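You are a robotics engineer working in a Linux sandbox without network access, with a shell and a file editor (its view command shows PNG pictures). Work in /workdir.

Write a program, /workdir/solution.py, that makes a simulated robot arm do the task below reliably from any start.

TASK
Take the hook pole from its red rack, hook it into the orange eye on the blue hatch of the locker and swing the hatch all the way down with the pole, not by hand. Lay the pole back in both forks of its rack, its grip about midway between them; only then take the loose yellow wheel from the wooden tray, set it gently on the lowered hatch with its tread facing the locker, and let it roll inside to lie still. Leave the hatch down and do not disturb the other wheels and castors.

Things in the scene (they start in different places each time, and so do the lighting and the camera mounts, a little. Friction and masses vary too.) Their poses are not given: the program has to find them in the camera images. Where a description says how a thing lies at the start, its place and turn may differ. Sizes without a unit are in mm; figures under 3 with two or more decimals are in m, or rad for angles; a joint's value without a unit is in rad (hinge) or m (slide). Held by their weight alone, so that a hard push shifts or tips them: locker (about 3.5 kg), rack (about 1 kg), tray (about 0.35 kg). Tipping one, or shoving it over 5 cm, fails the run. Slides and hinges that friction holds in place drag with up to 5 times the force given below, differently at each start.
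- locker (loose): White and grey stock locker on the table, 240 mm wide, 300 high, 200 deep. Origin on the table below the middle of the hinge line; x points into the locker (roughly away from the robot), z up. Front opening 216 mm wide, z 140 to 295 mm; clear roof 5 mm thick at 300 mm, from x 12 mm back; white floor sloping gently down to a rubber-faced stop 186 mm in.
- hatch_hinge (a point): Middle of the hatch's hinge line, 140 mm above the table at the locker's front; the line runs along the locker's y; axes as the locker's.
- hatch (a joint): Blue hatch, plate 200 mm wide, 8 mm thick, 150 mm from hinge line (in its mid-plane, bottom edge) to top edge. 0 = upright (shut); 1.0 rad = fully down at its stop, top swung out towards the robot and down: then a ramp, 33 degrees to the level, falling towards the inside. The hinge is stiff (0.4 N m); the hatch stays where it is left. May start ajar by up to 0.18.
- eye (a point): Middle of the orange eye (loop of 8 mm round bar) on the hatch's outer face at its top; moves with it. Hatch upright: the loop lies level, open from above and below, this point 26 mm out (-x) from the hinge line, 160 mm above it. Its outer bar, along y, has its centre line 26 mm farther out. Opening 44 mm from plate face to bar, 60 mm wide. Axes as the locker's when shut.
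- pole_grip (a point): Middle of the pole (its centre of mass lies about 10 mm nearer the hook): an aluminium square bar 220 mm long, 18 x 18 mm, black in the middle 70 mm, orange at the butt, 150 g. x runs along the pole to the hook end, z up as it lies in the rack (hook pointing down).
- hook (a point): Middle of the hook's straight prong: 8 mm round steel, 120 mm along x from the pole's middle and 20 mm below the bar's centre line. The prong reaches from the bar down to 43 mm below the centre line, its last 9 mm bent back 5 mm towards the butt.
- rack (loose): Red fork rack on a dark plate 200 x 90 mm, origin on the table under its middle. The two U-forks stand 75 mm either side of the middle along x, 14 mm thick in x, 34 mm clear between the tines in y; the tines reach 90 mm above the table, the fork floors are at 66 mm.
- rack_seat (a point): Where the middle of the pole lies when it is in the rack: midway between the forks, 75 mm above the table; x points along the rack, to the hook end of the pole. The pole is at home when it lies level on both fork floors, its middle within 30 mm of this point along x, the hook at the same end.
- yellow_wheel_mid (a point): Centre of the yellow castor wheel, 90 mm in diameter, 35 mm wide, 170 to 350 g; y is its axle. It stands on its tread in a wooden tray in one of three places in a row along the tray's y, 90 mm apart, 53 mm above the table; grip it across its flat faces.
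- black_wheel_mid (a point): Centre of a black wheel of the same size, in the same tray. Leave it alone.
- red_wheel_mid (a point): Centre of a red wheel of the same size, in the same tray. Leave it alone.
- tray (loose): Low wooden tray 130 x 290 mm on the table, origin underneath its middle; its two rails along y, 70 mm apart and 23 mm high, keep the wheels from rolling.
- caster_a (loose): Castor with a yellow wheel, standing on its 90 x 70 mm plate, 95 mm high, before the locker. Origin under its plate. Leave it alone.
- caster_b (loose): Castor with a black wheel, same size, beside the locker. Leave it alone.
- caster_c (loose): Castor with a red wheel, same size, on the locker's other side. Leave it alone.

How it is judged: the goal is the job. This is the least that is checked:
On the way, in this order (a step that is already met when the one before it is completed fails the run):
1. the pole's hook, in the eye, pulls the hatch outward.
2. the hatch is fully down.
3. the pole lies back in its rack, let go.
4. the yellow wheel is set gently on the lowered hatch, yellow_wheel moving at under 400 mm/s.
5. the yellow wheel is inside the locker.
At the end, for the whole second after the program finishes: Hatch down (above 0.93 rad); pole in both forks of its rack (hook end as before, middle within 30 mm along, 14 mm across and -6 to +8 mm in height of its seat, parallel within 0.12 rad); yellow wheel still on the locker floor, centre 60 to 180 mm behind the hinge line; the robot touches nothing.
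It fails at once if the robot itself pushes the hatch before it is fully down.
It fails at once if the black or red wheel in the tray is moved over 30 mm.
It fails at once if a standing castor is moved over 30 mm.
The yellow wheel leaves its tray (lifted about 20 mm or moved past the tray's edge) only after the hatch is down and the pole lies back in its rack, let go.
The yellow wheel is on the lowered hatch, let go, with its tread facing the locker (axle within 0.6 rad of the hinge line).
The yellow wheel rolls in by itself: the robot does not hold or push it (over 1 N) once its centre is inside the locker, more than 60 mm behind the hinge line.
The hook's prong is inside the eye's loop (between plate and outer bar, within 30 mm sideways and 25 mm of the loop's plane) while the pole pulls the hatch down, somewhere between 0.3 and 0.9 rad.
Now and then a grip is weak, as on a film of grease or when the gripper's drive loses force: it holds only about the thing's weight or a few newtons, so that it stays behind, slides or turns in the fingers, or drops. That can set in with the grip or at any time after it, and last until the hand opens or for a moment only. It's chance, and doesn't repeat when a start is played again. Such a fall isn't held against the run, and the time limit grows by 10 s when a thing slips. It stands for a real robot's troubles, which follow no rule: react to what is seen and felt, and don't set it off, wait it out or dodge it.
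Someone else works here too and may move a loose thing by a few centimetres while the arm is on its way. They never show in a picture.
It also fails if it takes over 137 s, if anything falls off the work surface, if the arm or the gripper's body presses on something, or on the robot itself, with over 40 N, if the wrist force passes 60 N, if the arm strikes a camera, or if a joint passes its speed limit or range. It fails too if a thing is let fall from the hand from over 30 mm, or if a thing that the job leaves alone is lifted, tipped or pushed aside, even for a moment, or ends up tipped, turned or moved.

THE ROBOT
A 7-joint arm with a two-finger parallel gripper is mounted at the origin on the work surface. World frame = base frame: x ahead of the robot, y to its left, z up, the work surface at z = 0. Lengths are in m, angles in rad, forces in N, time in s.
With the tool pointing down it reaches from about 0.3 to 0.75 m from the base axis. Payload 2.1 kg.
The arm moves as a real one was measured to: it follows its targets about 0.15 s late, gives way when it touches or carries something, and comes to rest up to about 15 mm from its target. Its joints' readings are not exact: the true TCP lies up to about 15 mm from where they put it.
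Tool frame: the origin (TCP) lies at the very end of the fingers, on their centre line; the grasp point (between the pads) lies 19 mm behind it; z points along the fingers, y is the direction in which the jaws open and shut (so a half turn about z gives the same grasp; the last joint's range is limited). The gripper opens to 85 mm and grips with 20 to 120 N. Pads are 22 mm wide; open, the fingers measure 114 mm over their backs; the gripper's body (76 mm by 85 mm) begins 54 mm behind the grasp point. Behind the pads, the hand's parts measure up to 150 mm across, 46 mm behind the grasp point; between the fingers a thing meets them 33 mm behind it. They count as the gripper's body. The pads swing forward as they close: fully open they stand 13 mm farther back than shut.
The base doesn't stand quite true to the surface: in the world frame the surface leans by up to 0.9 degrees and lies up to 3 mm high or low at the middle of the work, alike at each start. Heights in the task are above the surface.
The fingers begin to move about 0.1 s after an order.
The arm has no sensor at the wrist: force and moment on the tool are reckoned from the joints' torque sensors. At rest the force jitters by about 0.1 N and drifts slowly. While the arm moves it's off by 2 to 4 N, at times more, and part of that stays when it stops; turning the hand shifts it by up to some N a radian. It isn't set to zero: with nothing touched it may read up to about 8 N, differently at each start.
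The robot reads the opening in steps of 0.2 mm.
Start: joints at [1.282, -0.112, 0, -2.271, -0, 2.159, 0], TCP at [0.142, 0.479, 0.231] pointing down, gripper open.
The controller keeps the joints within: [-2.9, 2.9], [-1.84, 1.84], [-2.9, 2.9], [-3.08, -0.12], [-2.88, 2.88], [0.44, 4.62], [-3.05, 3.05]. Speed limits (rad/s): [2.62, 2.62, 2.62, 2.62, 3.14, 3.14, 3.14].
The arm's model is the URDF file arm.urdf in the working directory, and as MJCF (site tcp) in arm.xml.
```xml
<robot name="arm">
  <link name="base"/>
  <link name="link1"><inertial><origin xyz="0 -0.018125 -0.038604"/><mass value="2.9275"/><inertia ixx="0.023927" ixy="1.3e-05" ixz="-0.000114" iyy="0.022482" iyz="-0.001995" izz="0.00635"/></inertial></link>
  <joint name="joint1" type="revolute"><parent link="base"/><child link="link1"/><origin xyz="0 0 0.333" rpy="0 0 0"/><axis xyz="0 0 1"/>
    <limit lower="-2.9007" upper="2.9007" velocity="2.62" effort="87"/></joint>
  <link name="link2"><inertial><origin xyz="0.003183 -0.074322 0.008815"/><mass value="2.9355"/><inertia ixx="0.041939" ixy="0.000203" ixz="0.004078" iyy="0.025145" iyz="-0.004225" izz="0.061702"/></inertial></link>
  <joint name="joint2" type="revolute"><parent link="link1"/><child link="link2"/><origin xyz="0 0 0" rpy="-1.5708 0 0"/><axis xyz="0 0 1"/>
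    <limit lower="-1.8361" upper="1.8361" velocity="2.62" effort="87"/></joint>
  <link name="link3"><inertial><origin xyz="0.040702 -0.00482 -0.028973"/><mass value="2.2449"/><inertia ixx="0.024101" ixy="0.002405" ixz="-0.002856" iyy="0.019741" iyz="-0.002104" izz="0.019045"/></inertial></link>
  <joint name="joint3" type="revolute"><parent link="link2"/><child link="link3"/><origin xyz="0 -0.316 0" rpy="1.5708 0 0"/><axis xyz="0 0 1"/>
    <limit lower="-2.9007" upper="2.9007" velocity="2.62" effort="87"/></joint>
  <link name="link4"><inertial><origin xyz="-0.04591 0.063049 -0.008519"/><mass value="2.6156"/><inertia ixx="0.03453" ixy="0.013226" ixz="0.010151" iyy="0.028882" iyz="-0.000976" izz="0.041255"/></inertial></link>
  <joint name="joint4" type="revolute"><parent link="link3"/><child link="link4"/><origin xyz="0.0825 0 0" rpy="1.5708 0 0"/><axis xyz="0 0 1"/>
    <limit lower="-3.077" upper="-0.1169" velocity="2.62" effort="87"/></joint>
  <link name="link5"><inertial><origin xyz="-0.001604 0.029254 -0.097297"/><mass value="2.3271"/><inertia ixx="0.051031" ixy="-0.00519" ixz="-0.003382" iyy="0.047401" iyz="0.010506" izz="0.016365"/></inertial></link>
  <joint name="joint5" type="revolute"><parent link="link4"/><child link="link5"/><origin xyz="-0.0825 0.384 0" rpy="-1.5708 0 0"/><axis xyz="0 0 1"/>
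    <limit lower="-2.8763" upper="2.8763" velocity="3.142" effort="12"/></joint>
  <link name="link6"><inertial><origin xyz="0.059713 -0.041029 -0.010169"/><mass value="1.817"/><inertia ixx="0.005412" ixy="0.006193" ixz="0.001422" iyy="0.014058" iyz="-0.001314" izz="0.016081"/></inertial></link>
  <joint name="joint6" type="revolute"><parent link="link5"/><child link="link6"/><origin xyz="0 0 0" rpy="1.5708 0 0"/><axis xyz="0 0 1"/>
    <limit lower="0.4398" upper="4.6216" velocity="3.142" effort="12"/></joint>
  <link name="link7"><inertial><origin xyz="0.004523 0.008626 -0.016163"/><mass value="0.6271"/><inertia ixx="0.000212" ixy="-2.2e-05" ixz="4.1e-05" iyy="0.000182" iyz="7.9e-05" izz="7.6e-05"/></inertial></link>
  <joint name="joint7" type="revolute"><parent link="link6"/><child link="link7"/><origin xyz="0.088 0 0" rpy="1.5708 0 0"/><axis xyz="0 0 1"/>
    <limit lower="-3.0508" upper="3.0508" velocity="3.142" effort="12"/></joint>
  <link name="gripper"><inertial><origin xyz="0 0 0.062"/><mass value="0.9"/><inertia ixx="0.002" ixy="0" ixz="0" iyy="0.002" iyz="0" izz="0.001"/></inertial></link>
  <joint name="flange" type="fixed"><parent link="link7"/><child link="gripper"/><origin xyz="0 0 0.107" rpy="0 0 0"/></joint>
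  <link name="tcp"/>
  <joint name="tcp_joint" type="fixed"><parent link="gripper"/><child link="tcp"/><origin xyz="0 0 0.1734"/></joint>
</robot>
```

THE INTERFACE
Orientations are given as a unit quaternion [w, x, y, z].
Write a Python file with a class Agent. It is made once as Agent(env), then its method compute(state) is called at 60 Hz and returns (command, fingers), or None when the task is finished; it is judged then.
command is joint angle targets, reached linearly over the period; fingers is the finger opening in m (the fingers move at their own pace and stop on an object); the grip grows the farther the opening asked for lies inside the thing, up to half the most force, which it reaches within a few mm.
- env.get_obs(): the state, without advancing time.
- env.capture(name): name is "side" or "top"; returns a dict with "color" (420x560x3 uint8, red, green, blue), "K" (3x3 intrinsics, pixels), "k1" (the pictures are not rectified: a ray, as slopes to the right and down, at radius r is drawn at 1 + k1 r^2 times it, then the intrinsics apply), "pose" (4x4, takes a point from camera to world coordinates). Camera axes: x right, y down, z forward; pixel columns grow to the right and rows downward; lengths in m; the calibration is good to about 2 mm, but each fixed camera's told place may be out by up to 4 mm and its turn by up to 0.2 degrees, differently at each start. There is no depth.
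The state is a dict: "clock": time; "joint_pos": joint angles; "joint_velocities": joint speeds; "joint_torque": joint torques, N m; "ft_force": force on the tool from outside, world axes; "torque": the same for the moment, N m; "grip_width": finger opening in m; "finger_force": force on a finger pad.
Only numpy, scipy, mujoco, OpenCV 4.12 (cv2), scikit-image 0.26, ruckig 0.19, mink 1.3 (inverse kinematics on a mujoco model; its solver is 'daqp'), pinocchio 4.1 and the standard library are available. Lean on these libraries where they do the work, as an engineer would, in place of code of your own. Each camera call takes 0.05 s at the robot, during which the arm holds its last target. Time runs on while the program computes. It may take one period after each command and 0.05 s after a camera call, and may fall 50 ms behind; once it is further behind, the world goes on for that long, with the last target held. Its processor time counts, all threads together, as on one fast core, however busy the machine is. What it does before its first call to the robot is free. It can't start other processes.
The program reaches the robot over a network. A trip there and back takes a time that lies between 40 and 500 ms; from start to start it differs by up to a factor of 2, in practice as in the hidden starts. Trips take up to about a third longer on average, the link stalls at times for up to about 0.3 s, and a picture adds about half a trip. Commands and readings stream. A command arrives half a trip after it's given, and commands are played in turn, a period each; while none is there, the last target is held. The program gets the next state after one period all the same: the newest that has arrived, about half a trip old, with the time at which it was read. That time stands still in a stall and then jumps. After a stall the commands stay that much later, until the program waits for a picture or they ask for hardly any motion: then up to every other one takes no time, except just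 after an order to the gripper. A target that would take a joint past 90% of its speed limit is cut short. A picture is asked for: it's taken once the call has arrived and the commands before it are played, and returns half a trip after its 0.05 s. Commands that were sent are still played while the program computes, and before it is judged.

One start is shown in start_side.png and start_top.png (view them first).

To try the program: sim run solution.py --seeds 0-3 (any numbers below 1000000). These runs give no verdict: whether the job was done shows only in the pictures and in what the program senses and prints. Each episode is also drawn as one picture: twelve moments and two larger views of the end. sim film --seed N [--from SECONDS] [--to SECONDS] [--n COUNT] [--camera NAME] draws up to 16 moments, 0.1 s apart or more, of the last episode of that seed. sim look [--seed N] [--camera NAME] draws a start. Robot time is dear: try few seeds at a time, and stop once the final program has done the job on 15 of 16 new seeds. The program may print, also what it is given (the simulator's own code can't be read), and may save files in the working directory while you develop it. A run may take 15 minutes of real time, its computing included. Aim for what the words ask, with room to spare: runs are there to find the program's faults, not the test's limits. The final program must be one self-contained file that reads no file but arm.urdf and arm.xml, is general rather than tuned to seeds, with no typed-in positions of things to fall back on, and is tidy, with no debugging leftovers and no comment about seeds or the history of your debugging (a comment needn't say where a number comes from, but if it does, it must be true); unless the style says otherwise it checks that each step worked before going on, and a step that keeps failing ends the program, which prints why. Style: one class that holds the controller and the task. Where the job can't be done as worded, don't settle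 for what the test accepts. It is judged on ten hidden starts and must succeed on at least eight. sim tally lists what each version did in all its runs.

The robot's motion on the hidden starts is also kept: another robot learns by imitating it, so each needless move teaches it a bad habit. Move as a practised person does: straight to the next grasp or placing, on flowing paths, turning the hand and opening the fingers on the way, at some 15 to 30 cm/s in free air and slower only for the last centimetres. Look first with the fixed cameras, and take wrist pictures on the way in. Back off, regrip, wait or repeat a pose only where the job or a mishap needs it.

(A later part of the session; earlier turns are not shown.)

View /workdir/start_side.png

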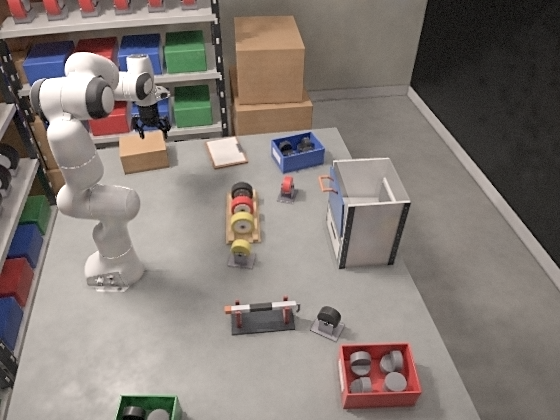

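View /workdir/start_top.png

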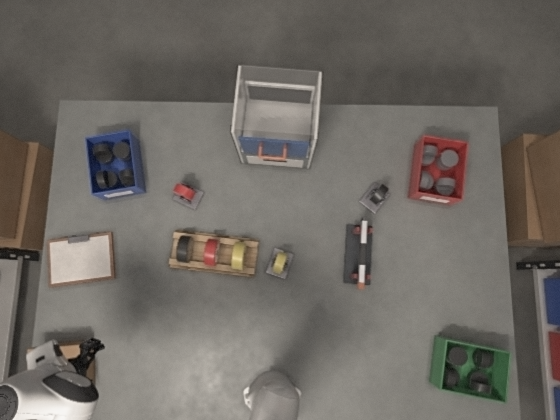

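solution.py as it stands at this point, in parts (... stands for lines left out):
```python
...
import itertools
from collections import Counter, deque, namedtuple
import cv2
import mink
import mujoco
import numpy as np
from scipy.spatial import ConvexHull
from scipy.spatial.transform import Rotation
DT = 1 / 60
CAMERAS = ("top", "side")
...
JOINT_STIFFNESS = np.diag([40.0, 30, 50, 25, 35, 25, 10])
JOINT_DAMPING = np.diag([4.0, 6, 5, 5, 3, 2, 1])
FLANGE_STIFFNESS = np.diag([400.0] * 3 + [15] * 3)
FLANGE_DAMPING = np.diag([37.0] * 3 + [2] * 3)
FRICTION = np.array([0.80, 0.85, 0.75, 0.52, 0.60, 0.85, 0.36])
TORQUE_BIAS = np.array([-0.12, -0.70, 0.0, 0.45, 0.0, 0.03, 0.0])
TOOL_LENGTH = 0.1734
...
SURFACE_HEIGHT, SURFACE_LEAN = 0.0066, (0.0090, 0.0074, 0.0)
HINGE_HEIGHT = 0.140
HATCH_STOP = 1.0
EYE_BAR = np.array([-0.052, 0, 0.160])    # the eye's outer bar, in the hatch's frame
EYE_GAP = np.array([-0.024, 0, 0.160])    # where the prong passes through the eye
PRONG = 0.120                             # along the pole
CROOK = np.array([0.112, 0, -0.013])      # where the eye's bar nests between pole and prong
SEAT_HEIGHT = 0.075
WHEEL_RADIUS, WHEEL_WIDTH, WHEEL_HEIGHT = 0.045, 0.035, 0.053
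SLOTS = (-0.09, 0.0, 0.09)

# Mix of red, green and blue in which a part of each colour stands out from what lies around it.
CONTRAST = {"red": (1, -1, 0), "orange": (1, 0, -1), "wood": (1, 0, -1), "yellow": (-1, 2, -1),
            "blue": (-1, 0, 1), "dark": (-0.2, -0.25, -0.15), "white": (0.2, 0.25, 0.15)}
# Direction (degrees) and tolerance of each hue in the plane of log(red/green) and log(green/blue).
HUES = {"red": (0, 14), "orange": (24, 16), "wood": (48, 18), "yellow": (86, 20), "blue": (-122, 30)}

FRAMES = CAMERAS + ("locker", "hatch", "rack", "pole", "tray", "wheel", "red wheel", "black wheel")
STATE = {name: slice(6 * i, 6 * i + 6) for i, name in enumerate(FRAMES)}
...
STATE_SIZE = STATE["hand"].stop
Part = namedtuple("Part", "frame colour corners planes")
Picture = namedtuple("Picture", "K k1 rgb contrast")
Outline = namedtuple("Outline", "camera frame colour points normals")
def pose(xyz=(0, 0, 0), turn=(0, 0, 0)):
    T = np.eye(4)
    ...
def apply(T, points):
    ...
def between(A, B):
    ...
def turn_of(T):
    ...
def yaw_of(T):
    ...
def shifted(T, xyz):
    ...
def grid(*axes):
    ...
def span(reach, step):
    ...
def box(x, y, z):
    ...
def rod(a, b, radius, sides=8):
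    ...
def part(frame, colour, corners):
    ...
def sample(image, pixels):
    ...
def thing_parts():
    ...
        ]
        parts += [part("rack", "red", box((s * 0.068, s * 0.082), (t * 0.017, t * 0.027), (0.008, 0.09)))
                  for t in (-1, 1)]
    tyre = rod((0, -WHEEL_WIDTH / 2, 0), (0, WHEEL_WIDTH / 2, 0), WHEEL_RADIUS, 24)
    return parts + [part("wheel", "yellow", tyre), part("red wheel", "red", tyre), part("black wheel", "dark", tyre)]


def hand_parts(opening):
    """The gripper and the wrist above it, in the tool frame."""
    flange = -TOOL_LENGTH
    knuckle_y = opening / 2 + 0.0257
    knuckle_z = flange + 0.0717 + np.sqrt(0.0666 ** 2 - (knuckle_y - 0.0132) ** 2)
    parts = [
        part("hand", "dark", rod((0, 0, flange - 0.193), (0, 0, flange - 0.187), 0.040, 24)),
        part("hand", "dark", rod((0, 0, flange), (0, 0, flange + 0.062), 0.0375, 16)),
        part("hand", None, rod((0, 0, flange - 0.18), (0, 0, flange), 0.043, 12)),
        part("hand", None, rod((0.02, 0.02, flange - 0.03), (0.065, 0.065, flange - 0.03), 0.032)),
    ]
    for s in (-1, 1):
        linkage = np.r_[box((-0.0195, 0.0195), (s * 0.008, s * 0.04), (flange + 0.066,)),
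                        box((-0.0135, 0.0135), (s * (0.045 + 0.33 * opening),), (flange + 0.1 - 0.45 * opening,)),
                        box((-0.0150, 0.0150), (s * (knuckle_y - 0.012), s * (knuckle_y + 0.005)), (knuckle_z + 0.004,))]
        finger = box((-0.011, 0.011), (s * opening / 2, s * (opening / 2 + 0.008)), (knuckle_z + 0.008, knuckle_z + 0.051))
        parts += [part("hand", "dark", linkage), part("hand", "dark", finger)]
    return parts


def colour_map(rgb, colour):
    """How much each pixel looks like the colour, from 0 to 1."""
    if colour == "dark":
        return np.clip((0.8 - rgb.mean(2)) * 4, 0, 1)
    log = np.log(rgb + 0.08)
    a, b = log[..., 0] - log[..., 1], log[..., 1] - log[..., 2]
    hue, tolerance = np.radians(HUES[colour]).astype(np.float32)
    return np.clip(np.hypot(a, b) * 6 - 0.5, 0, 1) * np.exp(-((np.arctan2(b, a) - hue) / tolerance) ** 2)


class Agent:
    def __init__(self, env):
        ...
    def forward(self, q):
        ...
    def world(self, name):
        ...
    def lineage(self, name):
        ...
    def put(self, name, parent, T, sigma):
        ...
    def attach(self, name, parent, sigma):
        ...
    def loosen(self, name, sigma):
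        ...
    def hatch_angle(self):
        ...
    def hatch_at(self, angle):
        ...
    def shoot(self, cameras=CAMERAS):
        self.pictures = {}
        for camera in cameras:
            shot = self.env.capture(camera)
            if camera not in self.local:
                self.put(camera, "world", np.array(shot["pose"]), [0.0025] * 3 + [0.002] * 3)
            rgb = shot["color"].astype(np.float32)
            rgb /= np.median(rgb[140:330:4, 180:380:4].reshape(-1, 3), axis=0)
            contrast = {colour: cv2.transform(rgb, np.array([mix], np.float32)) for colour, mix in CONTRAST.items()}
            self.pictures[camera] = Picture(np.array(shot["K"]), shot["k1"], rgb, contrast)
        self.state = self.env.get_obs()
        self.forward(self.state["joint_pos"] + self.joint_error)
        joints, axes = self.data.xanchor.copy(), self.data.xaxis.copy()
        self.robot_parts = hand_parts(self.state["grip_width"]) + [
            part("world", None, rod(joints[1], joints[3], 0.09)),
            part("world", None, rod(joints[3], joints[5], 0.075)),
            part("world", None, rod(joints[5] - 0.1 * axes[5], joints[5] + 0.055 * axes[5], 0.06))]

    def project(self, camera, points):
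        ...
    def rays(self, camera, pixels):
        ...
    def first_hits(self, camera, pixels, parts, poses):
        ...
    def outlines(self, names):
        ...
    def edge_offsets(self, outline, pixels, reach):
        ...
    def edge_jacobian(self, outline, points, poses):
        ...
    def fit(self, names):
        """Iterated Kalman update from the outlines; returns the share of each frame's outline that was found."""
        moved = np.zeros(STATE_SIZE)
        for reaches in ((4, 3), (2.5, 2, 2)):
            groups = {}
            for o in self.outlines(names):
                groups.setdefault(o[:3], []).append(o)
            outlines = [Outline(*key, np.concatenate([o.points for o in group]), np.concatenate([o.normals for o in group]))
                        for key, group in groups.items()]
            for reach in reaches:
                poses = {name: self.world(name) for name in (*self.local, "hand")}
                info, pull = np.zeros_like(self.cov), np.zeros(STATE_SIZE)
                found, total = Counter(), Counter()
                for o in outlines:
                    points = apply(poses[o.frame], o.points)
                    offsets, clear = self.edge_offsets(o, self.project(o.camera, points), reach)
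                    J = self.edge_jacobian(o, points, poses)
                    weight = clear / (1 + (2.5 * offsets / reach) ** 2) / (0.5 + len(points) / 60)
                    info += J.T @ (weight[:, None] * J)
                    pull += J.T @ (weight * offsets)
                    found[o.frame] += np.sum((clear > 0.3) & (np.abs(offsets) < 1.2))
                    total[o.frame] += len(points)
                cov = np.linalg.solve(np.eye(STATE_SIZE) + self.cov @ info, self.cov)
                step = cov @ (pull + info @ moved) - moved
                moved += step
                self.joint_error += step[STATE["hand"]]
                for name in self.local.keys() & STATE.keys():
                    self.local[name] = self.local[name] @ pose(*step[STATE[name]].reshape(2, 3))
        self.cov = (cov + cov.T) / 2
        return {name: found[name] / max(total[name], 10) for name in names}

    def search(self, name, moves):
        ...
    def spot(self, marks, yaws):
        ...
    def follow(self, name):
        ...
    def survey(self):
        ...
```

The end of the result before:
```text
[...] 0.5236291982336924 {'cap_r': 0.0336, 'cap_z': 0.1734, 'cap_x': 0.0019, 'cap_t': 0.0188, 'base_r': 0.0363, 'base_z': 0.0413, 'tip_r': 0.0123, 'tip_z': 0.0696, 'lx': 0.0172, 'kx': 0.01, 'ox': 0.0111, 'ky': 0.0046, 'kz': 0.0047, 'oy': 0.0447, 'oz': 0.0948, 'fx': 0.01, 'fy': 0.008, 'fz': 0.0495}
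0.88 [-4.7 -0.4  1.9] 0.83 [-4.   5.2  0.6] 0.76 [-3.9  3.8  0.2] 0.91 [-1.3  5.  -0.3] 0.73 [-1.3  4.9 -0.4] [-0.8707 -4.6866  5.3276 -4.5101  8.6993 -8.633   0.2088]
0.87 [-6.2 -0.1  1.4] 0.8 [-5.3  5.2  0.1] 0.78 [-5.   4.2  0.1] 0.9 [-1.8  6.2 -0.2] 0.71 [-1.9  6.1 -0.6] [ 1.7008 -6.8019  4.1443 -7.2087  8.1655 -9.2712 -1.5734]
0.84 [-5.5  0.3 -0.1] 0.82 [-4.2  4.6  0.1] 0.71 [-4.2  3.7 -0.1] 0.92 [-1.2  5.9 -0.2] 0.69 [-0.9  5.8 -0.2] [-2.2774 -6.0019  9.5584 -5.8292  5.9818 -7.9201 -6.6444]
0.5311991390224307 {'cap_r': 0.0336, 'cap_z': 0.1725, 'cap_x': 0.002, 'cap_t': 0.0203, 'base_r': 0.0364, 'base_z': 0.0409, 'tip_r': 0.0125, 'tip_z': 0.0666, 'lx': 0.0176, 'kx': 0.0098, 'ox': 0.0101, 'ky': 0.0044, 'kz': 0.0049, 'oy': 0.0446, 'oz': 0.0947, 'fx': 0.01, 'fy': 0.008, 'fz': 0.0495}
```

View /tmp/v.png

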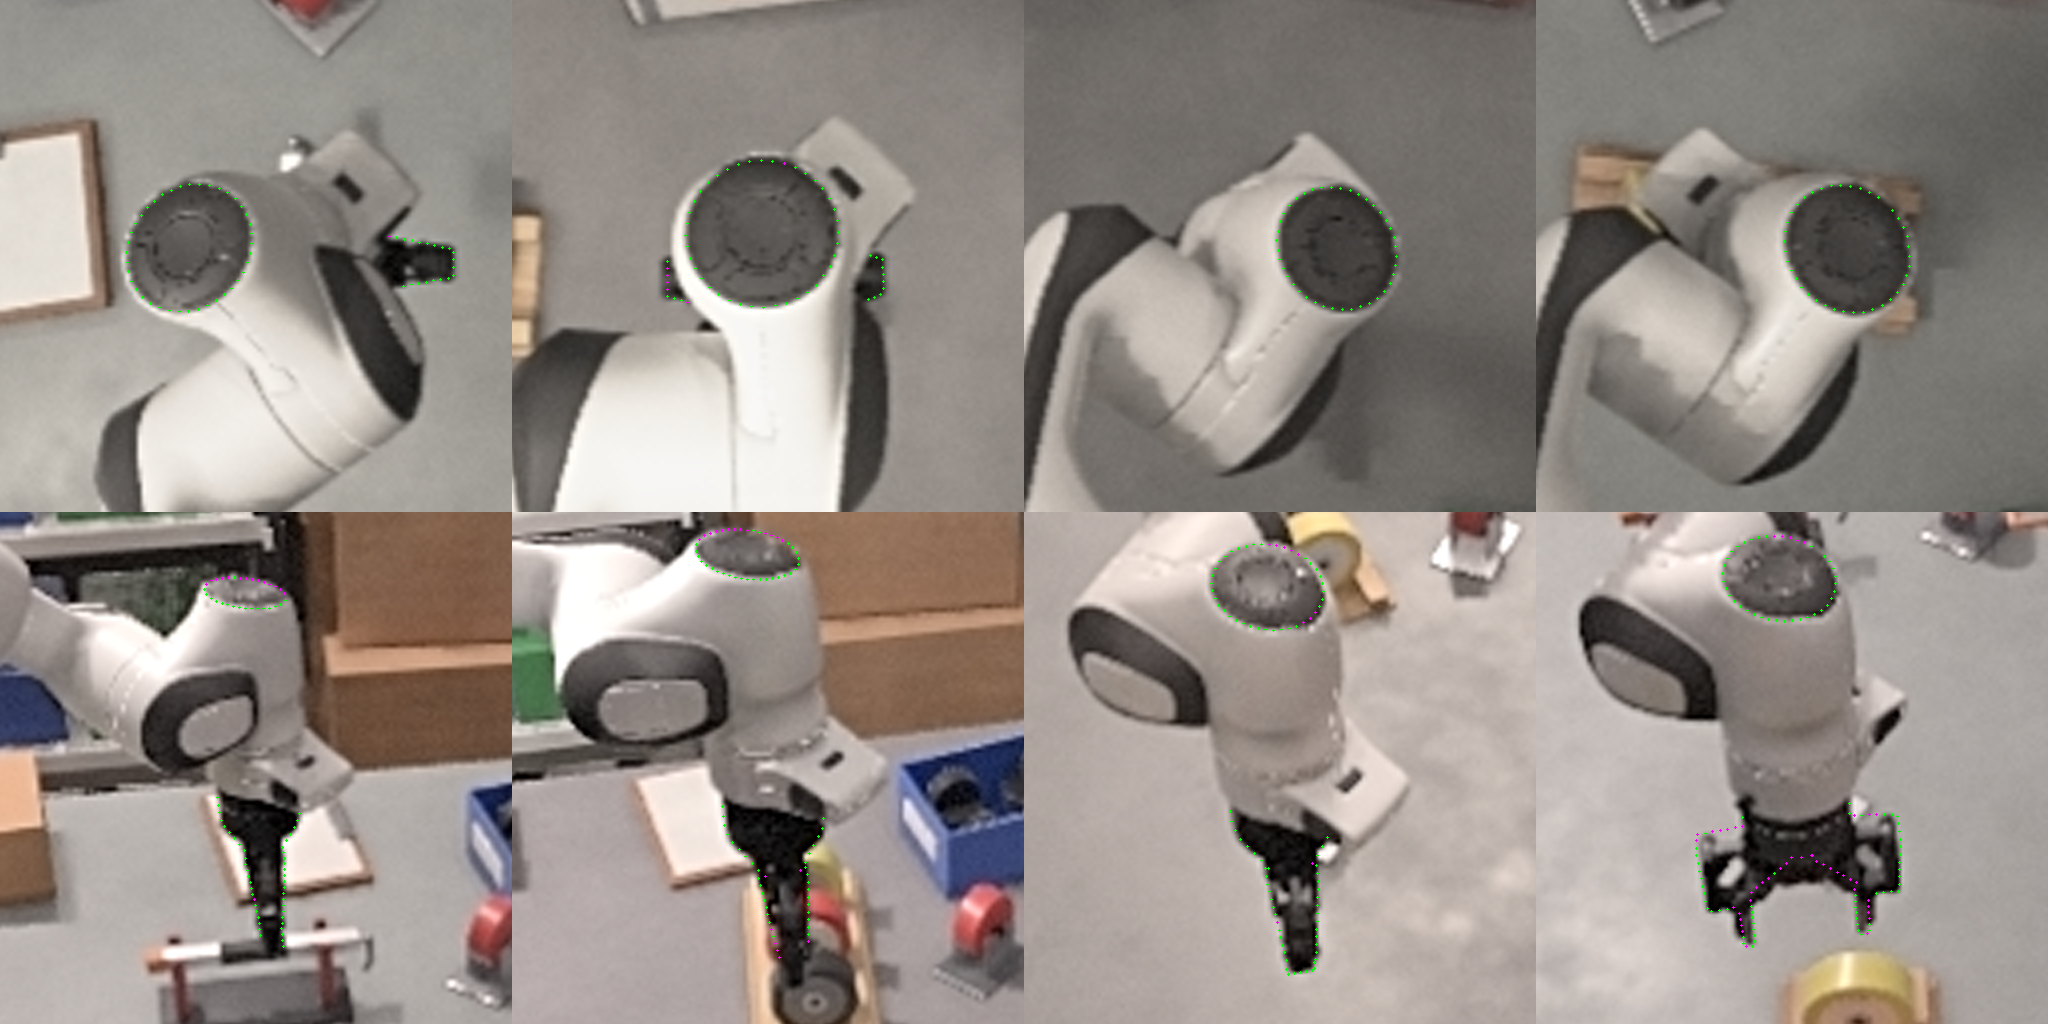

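```bash
cd /workdir; python - <<'E'
s=open('dev/part_head.py').read()
a=s.index('def hand_parts'); b=s.index('def colour_map')
s=s[:a]+'''def hand_parts(opening, last_joint):
    """The gripper and the wrist above it, with its dark round cap, in the tool frame."""
    flange = -TOOL_LENGTH
    knuckle_y = opening / 2 + 0.0257
    knuckle_z = flange + 0.0717 + np.sqrt(0.0666 ** 2 - (knuckle_y - 0.0132) ** 2)
    cap = pose(turn=(0, 0, -last_joint)) @ pose((0.002, 0, flange - 0.175), (0, -0.2, 0))
    body = np.r_[rod((0, 0, flange), (0, 0, flange + 0.041), 0.0365, 16),
                 box((-0.014, 0.014), (-0.03, 0.03), (flange + 0.07,))]
    parts = [
        part("hand", "dark", apply(cap, rod((0, 0, -0.002), (0, 0, 0), 0.0335, 24))),
        part("hand", "dark", body),
        part("hand", None, rod((0, 0, flange - 0.16), (0, 0, flange), 0.043, 12)),
        part("hand", None, rod((0.02, 0.02, flange - 0.03), (0.065, 0.065, flange - 0.03), 0.032)),
    ]
    for s in (-1, 1):
        linkage = np.r_[box((-0.017, 0.017), (s * 0.008, s * 0.04), (flange + 0.066,)),
                        box((-0.011, 0.011), (s * (0.045 + 0.33 * opening),), (flange + 0.096 - 0.45 * opening,)),
                        box((-0.01, 0.01), (s * (knuckle_y - 0.012), s * (knuckle_y + 0.0045)), (knuckle_z + 0.004,))]
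        finger = box((-0.01, 0.01), (s * opening / 2, s * (opening / 2 + 0.008)), (knuckle_z + 0.008, knuckle_z + 0.05))
        parts += [part("hand", "dark", linkage), part("hand", "dark", finger)]
    return parts


'''+s[b:]
s=s.replace('''# Mix of red''','''FAST, NEAR, SLOW = 0.28, 0.14, 0.06      # m/s in free air, close to things, and for the last centimetres
TURN_RATE = 1.2
DOWN = np.diag([1.0, -1, -1, 1])          # the tool pointing down, its x along a thing's x
PAD = 0.019                               # from the fingers' ends back to the grasp point
POLE_HOLD = 0.015                         # where the pole is gripped: on the black, by its centre of mass
WHEEL_HOLD = 0.020                        # above the wheel's centre, which keeps its tread off the palm
POLE_WEIGHT, WHEEL_WEIGHT = 1.5, 2.5

# Mix of red''')
open('dev/part_head.py','w').write(s)
s=open('dev/part_see.py').read()
s=s.replace('hand_parts(self.state["grip_width"])','hand_parts(self.state["grip_width"], self.state["joint_pos"][6])')
s=s.replace("((4, 3), (2.5, 2, 2))","((5, 3.5), (2.5, 2, 2))")
open('dev/part_see.py','w').write(s)
E
cat > dev/part_init.py <<'E'
class Agent:
    def __init__(self, env):
        cv2.setNumThreads(1)
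        self.env = env
        self.model = mujoco.MjModel.from_xml_path("arm.xml")
        self.data = mujoco.MjData(self.model)
        self.ik = mink.Configuration(self.model)
        self.tool_task = mink.FrameTask("tcp", "site", position_cost=1.0, orientation_cost=0.5)
        self.elbow_task = mink.PostureTask(self.model, cost=[0, 0, 0.02, 0, 0, 0, 0], gain=0.05)
        self.elbow_task.set_target(np.zeros(7))
        self.limits = [mink.ConfigurationLimit(self.model, min_distance_from_limits=0.1),
                       mink.VelocityLimit(self.model, {f"joint{i}": 1.7 for i in range(1, 8)})]

        self.thing_parts, self.robot_parts, self.pictures = thing_parts(), [], {}
        self.parent = {"surface": "world"}
        self.local = {"surface": pose((0, 0, SURFACE_HEIGHT), SURFACE_LEAN)}
        self.joint_error = np.zeros(7)
        self.cov = np.zeros((STATE_SIZE, STATE_SIZE))
        self.loosen("hand", [0.008] * 7)

        self.state = env.get_obs()
        self.q = np.array(self.state["joint_pos"])     # where the joints should read
        self.last_q, self.speed, self.stuck = self.q.copy(), np.zeros(7), np.zeros(7)
        self.fingers = self.state["grip_width"]
        self.weight, self.push, self.load = 0.0, np.zeros(6), np.zeros(6)
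        self.script = self.run()

    def compute(self, state):
        self.state = state
        try:
            next(self.script)
        except StopIteration:
            return None
        return self.joint_targets(), self.fingers

E
cat > dev/part_move.py <<'E'
    # ------------------------------------------------------------------ moving

    def joint_targets(self):
        """The planned joint angles, led by the stretch the arm's spring needs to follow them."""
        step = self.q - self.last_q
        change = 0.3 * (step / DT - self.speed)
        self.last_q, self.speed = self.q.copy(), self.speed + change
        self.stuck = np.clip(self.stuck + step / 0.002, -1, 1)
        self.load += 0.1 * (self.push + (0, 0, self.weight, 0, 0, 0) - self.load)

        self.forward(self.q)
        mujoco.mj_comPos(self.model, self.data)
        mujoco.mj_makeM(self.model, self.data)
        tool, flange, inertial = np.zeros((6, 7)), np.zeros((6, 7)), np.zeros(7)
        mujoco.mj_jacSite(self.model, self.data, tool[:3], tool[3:], 0)
        mujoco.mj_jacBody(self.model, self.data, flange[:3], flange[3:], self.model.body("gripper").id)
        mujoco.mj_mulM(self.model, self.data, inertial, change / DT)
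        torque = TORQUE_BIAS + FRICTION * self.stuck + inertial + tool.T @ self.load
        torque += (JOINT_DAMPING + flange.T @ FLANGE_DAMPING @ flange) @ step / DT
        targets = self.q + np.linalg.solve(JOINT_STIFFNESS + flange.T @ FLANGE_STIFFNESS @ flange, torque)
        return np.clip(targets, self.model.jnt_range[:, 0] + 0.03, self.model.jnt_range[:, 1] - 0.03)

    def planned(self):
        return self.forward(self.q + self.joint_error)

    def steer(self, T):
        self.ik.update(self.q + self.joint_error)
        self.tool_task.set_target(mink.SE3.from_matrix(T))
        velocity = mink.solve_ik(self.ik, [self.tool_task, self.elbow_task], DT, "daqp", 1e-6, limits=self.limits)
        self.q = self.q + velocity * DT

    def move(self, *legs):
        """One flowing motion through (tool pose, speed) legs, with the corners rounded."""
        start = self.planned()
        knots, times = [np.r_[start[:3, 3], 0, 0, 0]], [0.0]
        for T, speed in legs:
            knots.append(np.r_[T[:3, 3], turn_of(between(start, T))])
            distance, angle = np.linalg.norm((knots[-1] - knots[-2]).reshape(2, 3), axis=1)
            times.append(times[-1] + max(distance / speed, angle / TURN_RATE, 1e-6))
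        window = np.hanning(31)
        ticks = np.arange(-len(window), times[-1] / DT + len(window)) * DT
        path = [np.convolve(np.interp(ticks, times, column), window / window.sum(), "valid") for column in np.transpose(knots)]
        for point in np.transpose(path)[3:]:
            self.steer(shifted(start @ pose(turn=point[3:]), point[:3] - start[:3, 3]))
            yield

    def wait(self, seconds):
        for _ in range(round(seconds / DT)):
            yield

    def hand_for(self, name, T):
        """The tool pose that brings the held thing to pose T."""
        return T @ np.linalg.inv(self.local[name])

    def close_on(self, width):
        """Close the fingers and wait until they are felt to stop."""
        self.fingers = 0.0
        for _ in range(round(2.5 / DT)):
            yield
            if self.state["finger_force"] > 10 and self.state["grip_width"] < width + 0.006:
                break
        return abs(self.state["grip_width"] - width) < 0.006

E
cat > dev/part_task.py <<'E'
    # ------------------------------------------------------------------ the task

    def look(self, follow=(), also=(), cameras=CAMERAS):
        yield from self.wait(0.15)
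        self.shoot(cameras)
        self.loosen("hand", [0.001] * 7)
        for name in follow:
            self.follow(name)
        names = [name for name in FRAMES if set(self.lineage(name)) & {*follow, *also, "hand"}]
        return self.fit(names + ["hand"])

    def run(self):
        self.survey()
        yield from self.take_pole()
        yield from self.pull_hatch()
        yield from self.rack_pole()
        yield from self.take_wheel()
        yield from self.roll_wheel()

    def take_pole(self):
        def grasp():
            return self.world("pole") @ pose((POLE_HOLD, 0, -PAD)) @ DOWN
        self.fingers = 0.06
        yield from self.move((shifted(grasp(), (0, 0, 0.13)), FAST), (shifted(grasp(), (0, 0, 0.085)), FAST))
        self.loosen("pole", (0.002, 0.001, 0, 0, 0, 0.005))
        yield from self.look(follow=["rack"])
        yield from self.move((shifted(grasp(), (0, 0, 0.045)), NEAR), (shifted(grasp(), (0, 0, 0.015)), NEAR), (grasp(), SLOW))
        yield from self.close_on(0.018)
        held = between(self.world("hand"), self.world("pole"))
        self.put("pole", "hand", pose((held[0, 3], 0, held[2, 3]), (0, turn_of(held @ DOWN)[1], 0)) @ DOWN, (0.004, 0.0005, 0.004, 0.01, 0.03, 0.005))
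        self.weight = POLE_WEIGHT

    def hooked(self, angle, point=EYE_BAR, on_pole=CROOK, lift=0.0):
        """Tool pose that brings a point of the level pole to a point of the hatch."""
        T = self.world("locker")
        T[:3, 3] = apply(self.hatch_at(angle), point) - T[:3, :3] @ on_pole + (0, 0, lift)
        return self.hand_for("pole", T)

    def pull_hatch(self):
        def over_eye(lift):
            return self.hooked(self.hatch_angle(), EYE_GAP, (PRONG, 0, -0.013), lift)
        here = self.planned()
        across = between(self.world("locker"), here)[1, 3]
        via = shifted(over_eye(0.06), self.world("locker")[:3, :3] @ (-0.04, np.clip(across, -0.07, 0.07), 0))
        yield from self.move((shifted(here, (0, 0, 0.02)), NEAR), (shifted(here, (0, 0, 0.11)), FAST), (via, FAST), (over_eye(0.06), FAST))
        self.loosen("hatch", (0, 0, 0, 0, 0.01, 0))
        yield from self.look(follow=["locker"])
        start = self.hatch_angle()
        yield from self.move((over_eye(0.04), NEAR), (over_eye(0.005), 0.1), (self.hooked(start), SLOW))
        angles = np.linspace(start, HATCH_STOP + 0.04, 12)[1:]
        for _ in self.move(*[(self.hooked(a), 0.09) for a in angles]):
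            locker = self.world("locker")
            crook = apply(self.planned() @ self.local["pole"], CROOK)
            radial = crook - apply(locker, (0, 0, HINGE_HEIGHT))
            force = 3.0 * np.cross(radial, locker[:3, 1]) / np.linalg.norm(radial) - 1.0 * locker[:3, 0]
            self.push = np.r_[force, np.cross(crook - self.planned()[:3, 3], force)]
            yield
        yield from self.wait(0.3)
        self.put("hatch", "locker", pose((0, 0, HINGE_HEIGHT), (0, -0.8, 0)), (0, 0, 0, 0, 0.1, 0))
        self.shoot(["side"])
        self.search("hatch", grid([0], [0], [0], [0], span(0.24, 0.02), [0]))
        self.loosen("pole", (0.004, 0, 0.004, 0, 0.08, 0))
        self.loosen("locker", (0.003, 0.002, 0, 0, 0, 0.01))
        self.fit(["locker", "hatch", "pole", "hand"])
        self.push = np.zeros(6)

    def rack_pole(self):
        def seat(lift):
            return self.hand_for("pole", self.world("rack") @ pose((0, 0, SEAT_HEIGHT + lift)))
        def unhooked(lift):
            return self.hooked(self.hatch_angle(), on_pole=CROOK - (0.011, 0, 0), lift=lift)
        via = seat(0.0)
        via[2, 3] = unhooked(0.07)[2, 3]
        yield from self.move((unhooked(0.005), SLOW), (unhooked(0.04), 0.1), (unhooked(0.085), NEAR), (via, FAST), (seat(0.075), FAST))
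        self.loosen("pole", (0.002, 0, 0.002, 0, 0.03, 0))
        self.loosen("hatch", (0, 0, 0, 0, 0.05, 0))
        yield from self.look(follow=["rack"], also=["locker"])
        yield from self.move((seat(0.045), NEAR), (seat(0.025), NEAR), (seat(-0.002), SLOW))
        self.weight = 0.0
        yield from self.wait(0.1)
        self.fingers = 0.075
        yield from self.wait(0.35)
        self.put("pole", "rack", pose((0, 0, SEAT_HEIGHT)), (0.005, 0.005, 0.002, 0, 0.02, 0.04))

    def take_wheel(self):
        def grasp():
            T = self.world("wheel")
            T = pose(T[:3, 3], (0, 0, (yaw_of(T) + np.pi / 2) % np.pi - np.pi / 2))
            return T @ pose((0, 0, WHEEL_HOLD - PAD + 0.003)) @ DOWN
        here = self.planned()
        yield from self.move((shifted(here, (0, 0, 0.03)), NEAR), (shifted(here, (0, 0, 0.10)), FAST), (shifted(grasp(), (0, 0, 0.10)), FAST), (shifted(grasp(), (0, 0, 0.075)), FAST))
        self.loosen("wheel", (0.001, 0.002, 0, 0, 0, 0.01))
        yield from self.look(follow=["tray"], also=["rack", "locker"])
        yield from self.move((shifted(grasp(), (0, 0, 0.055)), NEAR), (shifted(grasp(), (0, 0, 0.015)), NEAR), (grasp(), SLOW))
        yield from self.close_on(WHEEL_WIDTH)
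        held = between(self.world("hand"), self.world("wheel"))
        self.put("wheel", "hand", pose((held[0, 3], 0, held[2, 3])) @ DOWN, (0.004, 0.0005, 0.004, 0.01, 0, 0.005))
        self.weight = WHEEL_WEIGHT

    def roll_wheel(self):
        def over_ramp(gap, back=0.0):
            T = self.world("locker") @ pose(turn=(0, -0.25, 0))
            T[:3, 3] = apply(self.hatch_at(self.hatch_angle()), (0.004 + WHEEL_RADIUS, 0, 0.09)) + self.world("locker")[:3, :3] @ (-back, 0, gap)
            return self.hand_for("wheel", T)
        here = self.planned()
        across = between(self.world("locker"), here)[1, 3]
        via = shifted(over_ramp(0.07, 0.09), self.world("locker")[:3, :3] @ (0, np.clip(across, -0.1, 0.1), 0))
        yield from self.move((shifted(here, (0, 0, 0.02)), NEAR), (shifted(here, (0, 0, 0.13)), FAST), (via, FAST), (over_ramp(0.06, 0.03), FAST))
        yield from self.look(follow=["locker"])
        yield from self.move((over_ramp(0.02), NEAR), (over_ramp(-0.003), SLOW * 0.7))
        self.weight = 0.0
        yield from self.wait(0.2)
        self.fingers = 0.085
        yield from self.wait(0.5)
        away = shifted(self.planned(), self.world("locker")[:3, :3] @ (-0.14, 0, 0.07))
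        self.put("wheel", "locker", pose((0.141, 0, 0.175)), (0.01, 0.03, 0.005, 0.05, 0, 0.2))
        yield from self.move((shifted(self.planned(), (-0.02, 0, 0.05)), NEAR), (away, FAST))
        for _ in range(3):
            yield from self.look(also=["locker"], cameras=["top"])
            yield from self.wait(0.5)
E
cat > dev/build.sh <<'E'
cd /workdir; cat dev/part_head.py dev/part_init.py dev/part_see.py dev/part_move.py dev/part_task.py > solution.py
cat solution.py dev/logger.py > dev/logged.py
E
cat > dev/logger.py <<'E'


import pickle, time
Base = Agent
class Rec:
    def __init__(s, env): s.env = env; s.shots = {}
    def get_obs(s): return s.env.get_obs()
    def capture(s, c): s.shots[c] = s.env.capture(c); return s.shots[c]
class Agent(Base):
    def __init__(self, env):
        self.log, self.looks = [], []
        super().__init__(Rec(env))
    def snap(self):
        return dict(local=dict(self.local), parent=dict(self.parent), cov=self.cov.copy(), joint_error=self.joint_error.copy())
    def shoot(self, *a, **k):
        self.env.shots = {}; super().shoot(*a, **k); self.t0 = time.process_time(); self.before = self.snap()
    def fit(self, names):
        r = super().fit(names); np.set_printoptions(precision=1, suppress=True, linewidth=200)
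        self.looks.append(dict(self.env.shots, st=self.state, before=self.before, after=self.snap(), names=list(names)))
        f = lambda n: np.r_[self.local[n][:3, 3] * 1e3, turn_of(self.local[n] @ (DOWN if self.parent[n] == 'hand' else np.eye(4))) * 100].round().astype(int).tolist()
        H = self.world('hand')[:3, 3]
        print(f"L{len(self.looks)-1} t={self.state['clock']:.1f} cpu={time.process_time()-self.t0:.2f} cal", (H - self.forward(self.state['joint_pos'])[:3, 3]) * 1e3, 'trk', (H - self.planned()[:3, 3]) * 1e3,
              f'hatch {self.hatch_angle():.3f}', *[f"{n}:{v:.2f}{str(f(n)).replace(' ','') if n in ('locker','rack','pole','tray','wheel') else ''}" for n, v in r.items() if ' ' not in n])
        return r
    def compute(self, state):
        try: out = super().compute(state)
        except Exception:
            import traceback; print(traceback.format_exc()); out = None
        if out is None:
            name = f"/workdir/data/r{time.time():.3f}.pkl"; print('LOG', name)
            pickle.dump((self.log, self.looks), open(name, 'wb'))
        else: self.log.append((state, self.q.copy(), out[0], out[1], self.load.copy(), self.joint_error.copy()))
        return out
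E
cat > dev/go.sh <<'E'
cd /workdir; sh dev/build.sh; sim run ${2:-dev/logged.py} --seeds $1 > /tmp/out.txt
awk '/^seed [0-9]+:/{s=$2; sub(":","",s)} /LOG/{system("mv "$2" /workdir/data/run"s".pkl"); next} {print}' /tmp/out.txt
E
sh dev/go.sh 0-1
```

```text
seed 0: ran (42.2 s, 0.74 s of it while the program computed)
  peaks (forces smoothed over 0.04 s; joint_speed as a share of its limit): {'wrist_N': 9.9, 'joint_speed': 0.36}
  printed:
    L0 t=1.2 cpu=1.02 cal [0. 0. 0.] trk [ 0.  0. -0.] hatch 0.151 locker:0.95[679,53,0,0,0,-12] hatch:0.76 rack:0.65[369,367,0,0,0,1] pole:0.79[3,1,75,0,0,0] tray:0.73[419,-340,0,0,0,-12] wheel:0.68[0,89,53,0,0,0]
    L1 t=4.9 cpu=0.18 cal [-2.8  0.7  0.9] trk [ 2.1 -1.9 -1.5] hatch 0.152 rack:0.69[369,367,0,0,0,2] pole:0.79[3,2,75,0,0,0] hand:0.86
    L2 t=11.0 cpu=0.16 cal [-4.2  6.3 -1.2] trk [ 2.1 -2.6  1.4] hatch 0.145 locker:0.95[677,53,0,0,0,-12] hatch:0.59 pole:0.74[-13,0,-19,0,0,0] hand:0.78
    L3 t=15.4 cpu=0.09 cal [-4.7  3.3 -1.6] trk [ 0.5 -0.9 -0.2] hatch 0.987 locker:1.00[676,52,0,0,0,-12] hatch:0.74 pole:0.71[-14,0,-22,0,0,0] hand:0.61
    L4 t=20.0 cpu=0.29 cal [-6.8  0.6 -1.2] trk [ 0.5 -1.4  0.3] hatch 0.993 locker:0.95[675,52,0,0,0,-12] hatch:0.88 rack:0.87[366,365,0,0,0,2] pole:0.57[-13,0,-21,0,1,0] hand:0.79
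    L5 t=26.8 cpu=0.28 cal [-1.9  5.8 -1.5] trk [ 1.  -3.5 -1. ] hatch 0.991 locker:0.96[675,52,0,0,0,-12] hatch:0.88 rack:0.68[367,364,0,0,0,2] pole:0.91[-1,-3,75,0,0,0] tray:0.70[418,-341,0,0,0,-11] wheel:0.65[0,88,53,0,0,-1] hand:0.91
    L6 t=33.0 cpu=0.21 cal [-5.   1.6 -2.4] trk [1.8 2.1 4.1] hatch 0.992 locker:0.95[675,52,0,0,0,-12] hatch:0.75 wheel:0.86[3,0,5,0,0,0] hand:0.65
    L7 t=37.4 cpu=0.07 cal [-5.1  1.  -2.8] trk [-6.6  0.9 -2. ] hatch 0.991 locker:0.89[675,52,0,0,0,-12] hatch:0.88 wheel:0.00[141,0,175,0,0,0] hand:0.79
    L8 t=38.7 cpu=0.07 cal [-5.1  1.1 -2.4] trk [-6.6  0.9 -2. ] hatch 0.989 locker:0.89[675,52,0,0,0,-12] hatch:0.82 wheel:0.00[141,0,175,0,0,0] hand:0.76
    L9 t=40.0 cpu=0.09 cal [-4.9  1.  -2.1] trk [-6.6  0.9 -2. ] hatch 0.988 locker:0.89[675,52,0,0,0,-12] hatch:0.81 wheel:0.00[141,0,175,0,0,0] hand:0.75
seed 1: ran (43.64 s, 0.68 s of it while the program computed)
  peaks (forces smoothed over 0.04 s; joint_speed as a share of its limit): {'wrist_N': 13.68, 'joint_speed': 0.37}
  printed:
    L0 t=1.0 cpu=0.78 cal [0. 0. 0.] trk [ 0. -0.  0.] hatch 0.062 locker:0.98[725,21,0,0,0,11] hatch:0.92 rack:0.72[491,-341,0,0,0,2] pole:0.81[-3,-1,75,0,0,0] tray:0.72[491,371,0,0,0,-7] wheel:0.64[0,89,53,0,0,-1]
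    L1 t=6.5 cpu=0.20 cal [-1.2  5.  -1.5] trk [-0.7 -1.4 -1.1] hatch 0.063 rack:0.73[493,-342,0,0,0,2] pole:0.68[-3,0,75,0,0,0] hand:0.93
    L2 t=12.3 cpu=0.18 cal [-4.6  0.7 -1.1] trk [1.9 0.1 2.3] hatch 0.060 locker:0.94[725,19,0,0,0,11] hatch:0.83 pole:0.48[-14,0,-24,0,-2,0] hand:0.75
    L3 t=17.0 cpu=0.11 cal [-5.6  0.5 -1.7] trk [-1.8 -0.6  1.7] hatch 0.993 locker:0.99[724,18,0,0,0,11] hatch:0.73 pole:0.65[-13,0,-24,0,5,0] hand:0.73
    L4 t=21.4 cpu=0.24 cal [-4.   6.4 -1.5] trk [-0.2  0.7  0.9] hatch 1.000 locker:0.95[723,18,0,0,0,11] hatch:0.85 rack:0.82[490,-344,0,0,0,2] pole:0.57[-12,0,-21,0,2,0] hand:0.75
    L5 t=28.4 cpu=0.38 cal [-8.7  0.1 -2.1] trk [ 0.8  2.1 -0.3] hatch 0.998 locker:0.95[724,19,0,0,0,11] hatch:0.89 rack:0.83[491,-343,0,0,0,2] pole:0.78[-2,0,76,0,1,0] tray:0.66[491,368,0,0,0,-7] wheel:0.50[-1,88,53,0,0,0] hand:0.92
    L6 t=34.7 cpu=0.20 cal [-6.8  8.5 -4.1] trk [ 1.9 -4.2  4.6] hatch 0.998 locker:0.94[723,19,0,0,0,11] hatch:0.77 wheel:0.77[2,0,5,0,0,0] hand:0.78
    L7 t=38.9 cpu=0.06 cal [-6.9  6.5 -4.6] trk [-7.1 -2.2 -1.9] hatch 0.996 locker:0.88[723,19,0,0,0,11] hatch:0.90 wheel:0.85[140,-2,174,5,-1,-21] hand:0.77
    L8 t=40.2 cpu=0.07 cal [-6.6  6.1 -4.2] trk [-7.1 -2.2 -1.9] hatch 0.994 locker:0.87[723,19,0,0,0,11] hatch:0.91 wheel:0.93[140,-2,173,6,-1,-22] hand:0.74
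    L9 t=41.5 cpu=0.08 cal [-6.3  5.9 -3.8] trk [-7.1 -2.2 -1.9] hatch 0.993 locker:0.87[722,19,0,0,0,11] hatch:0.93 wheel:0.90[140,-2,173,6,-1,-22] hand:0.74
seed 0 drawn, picture: /workdir/pics/film_21_0.png
seed 1 drawn, picture: /workdir/pics/film_21_1.png
2 run
```

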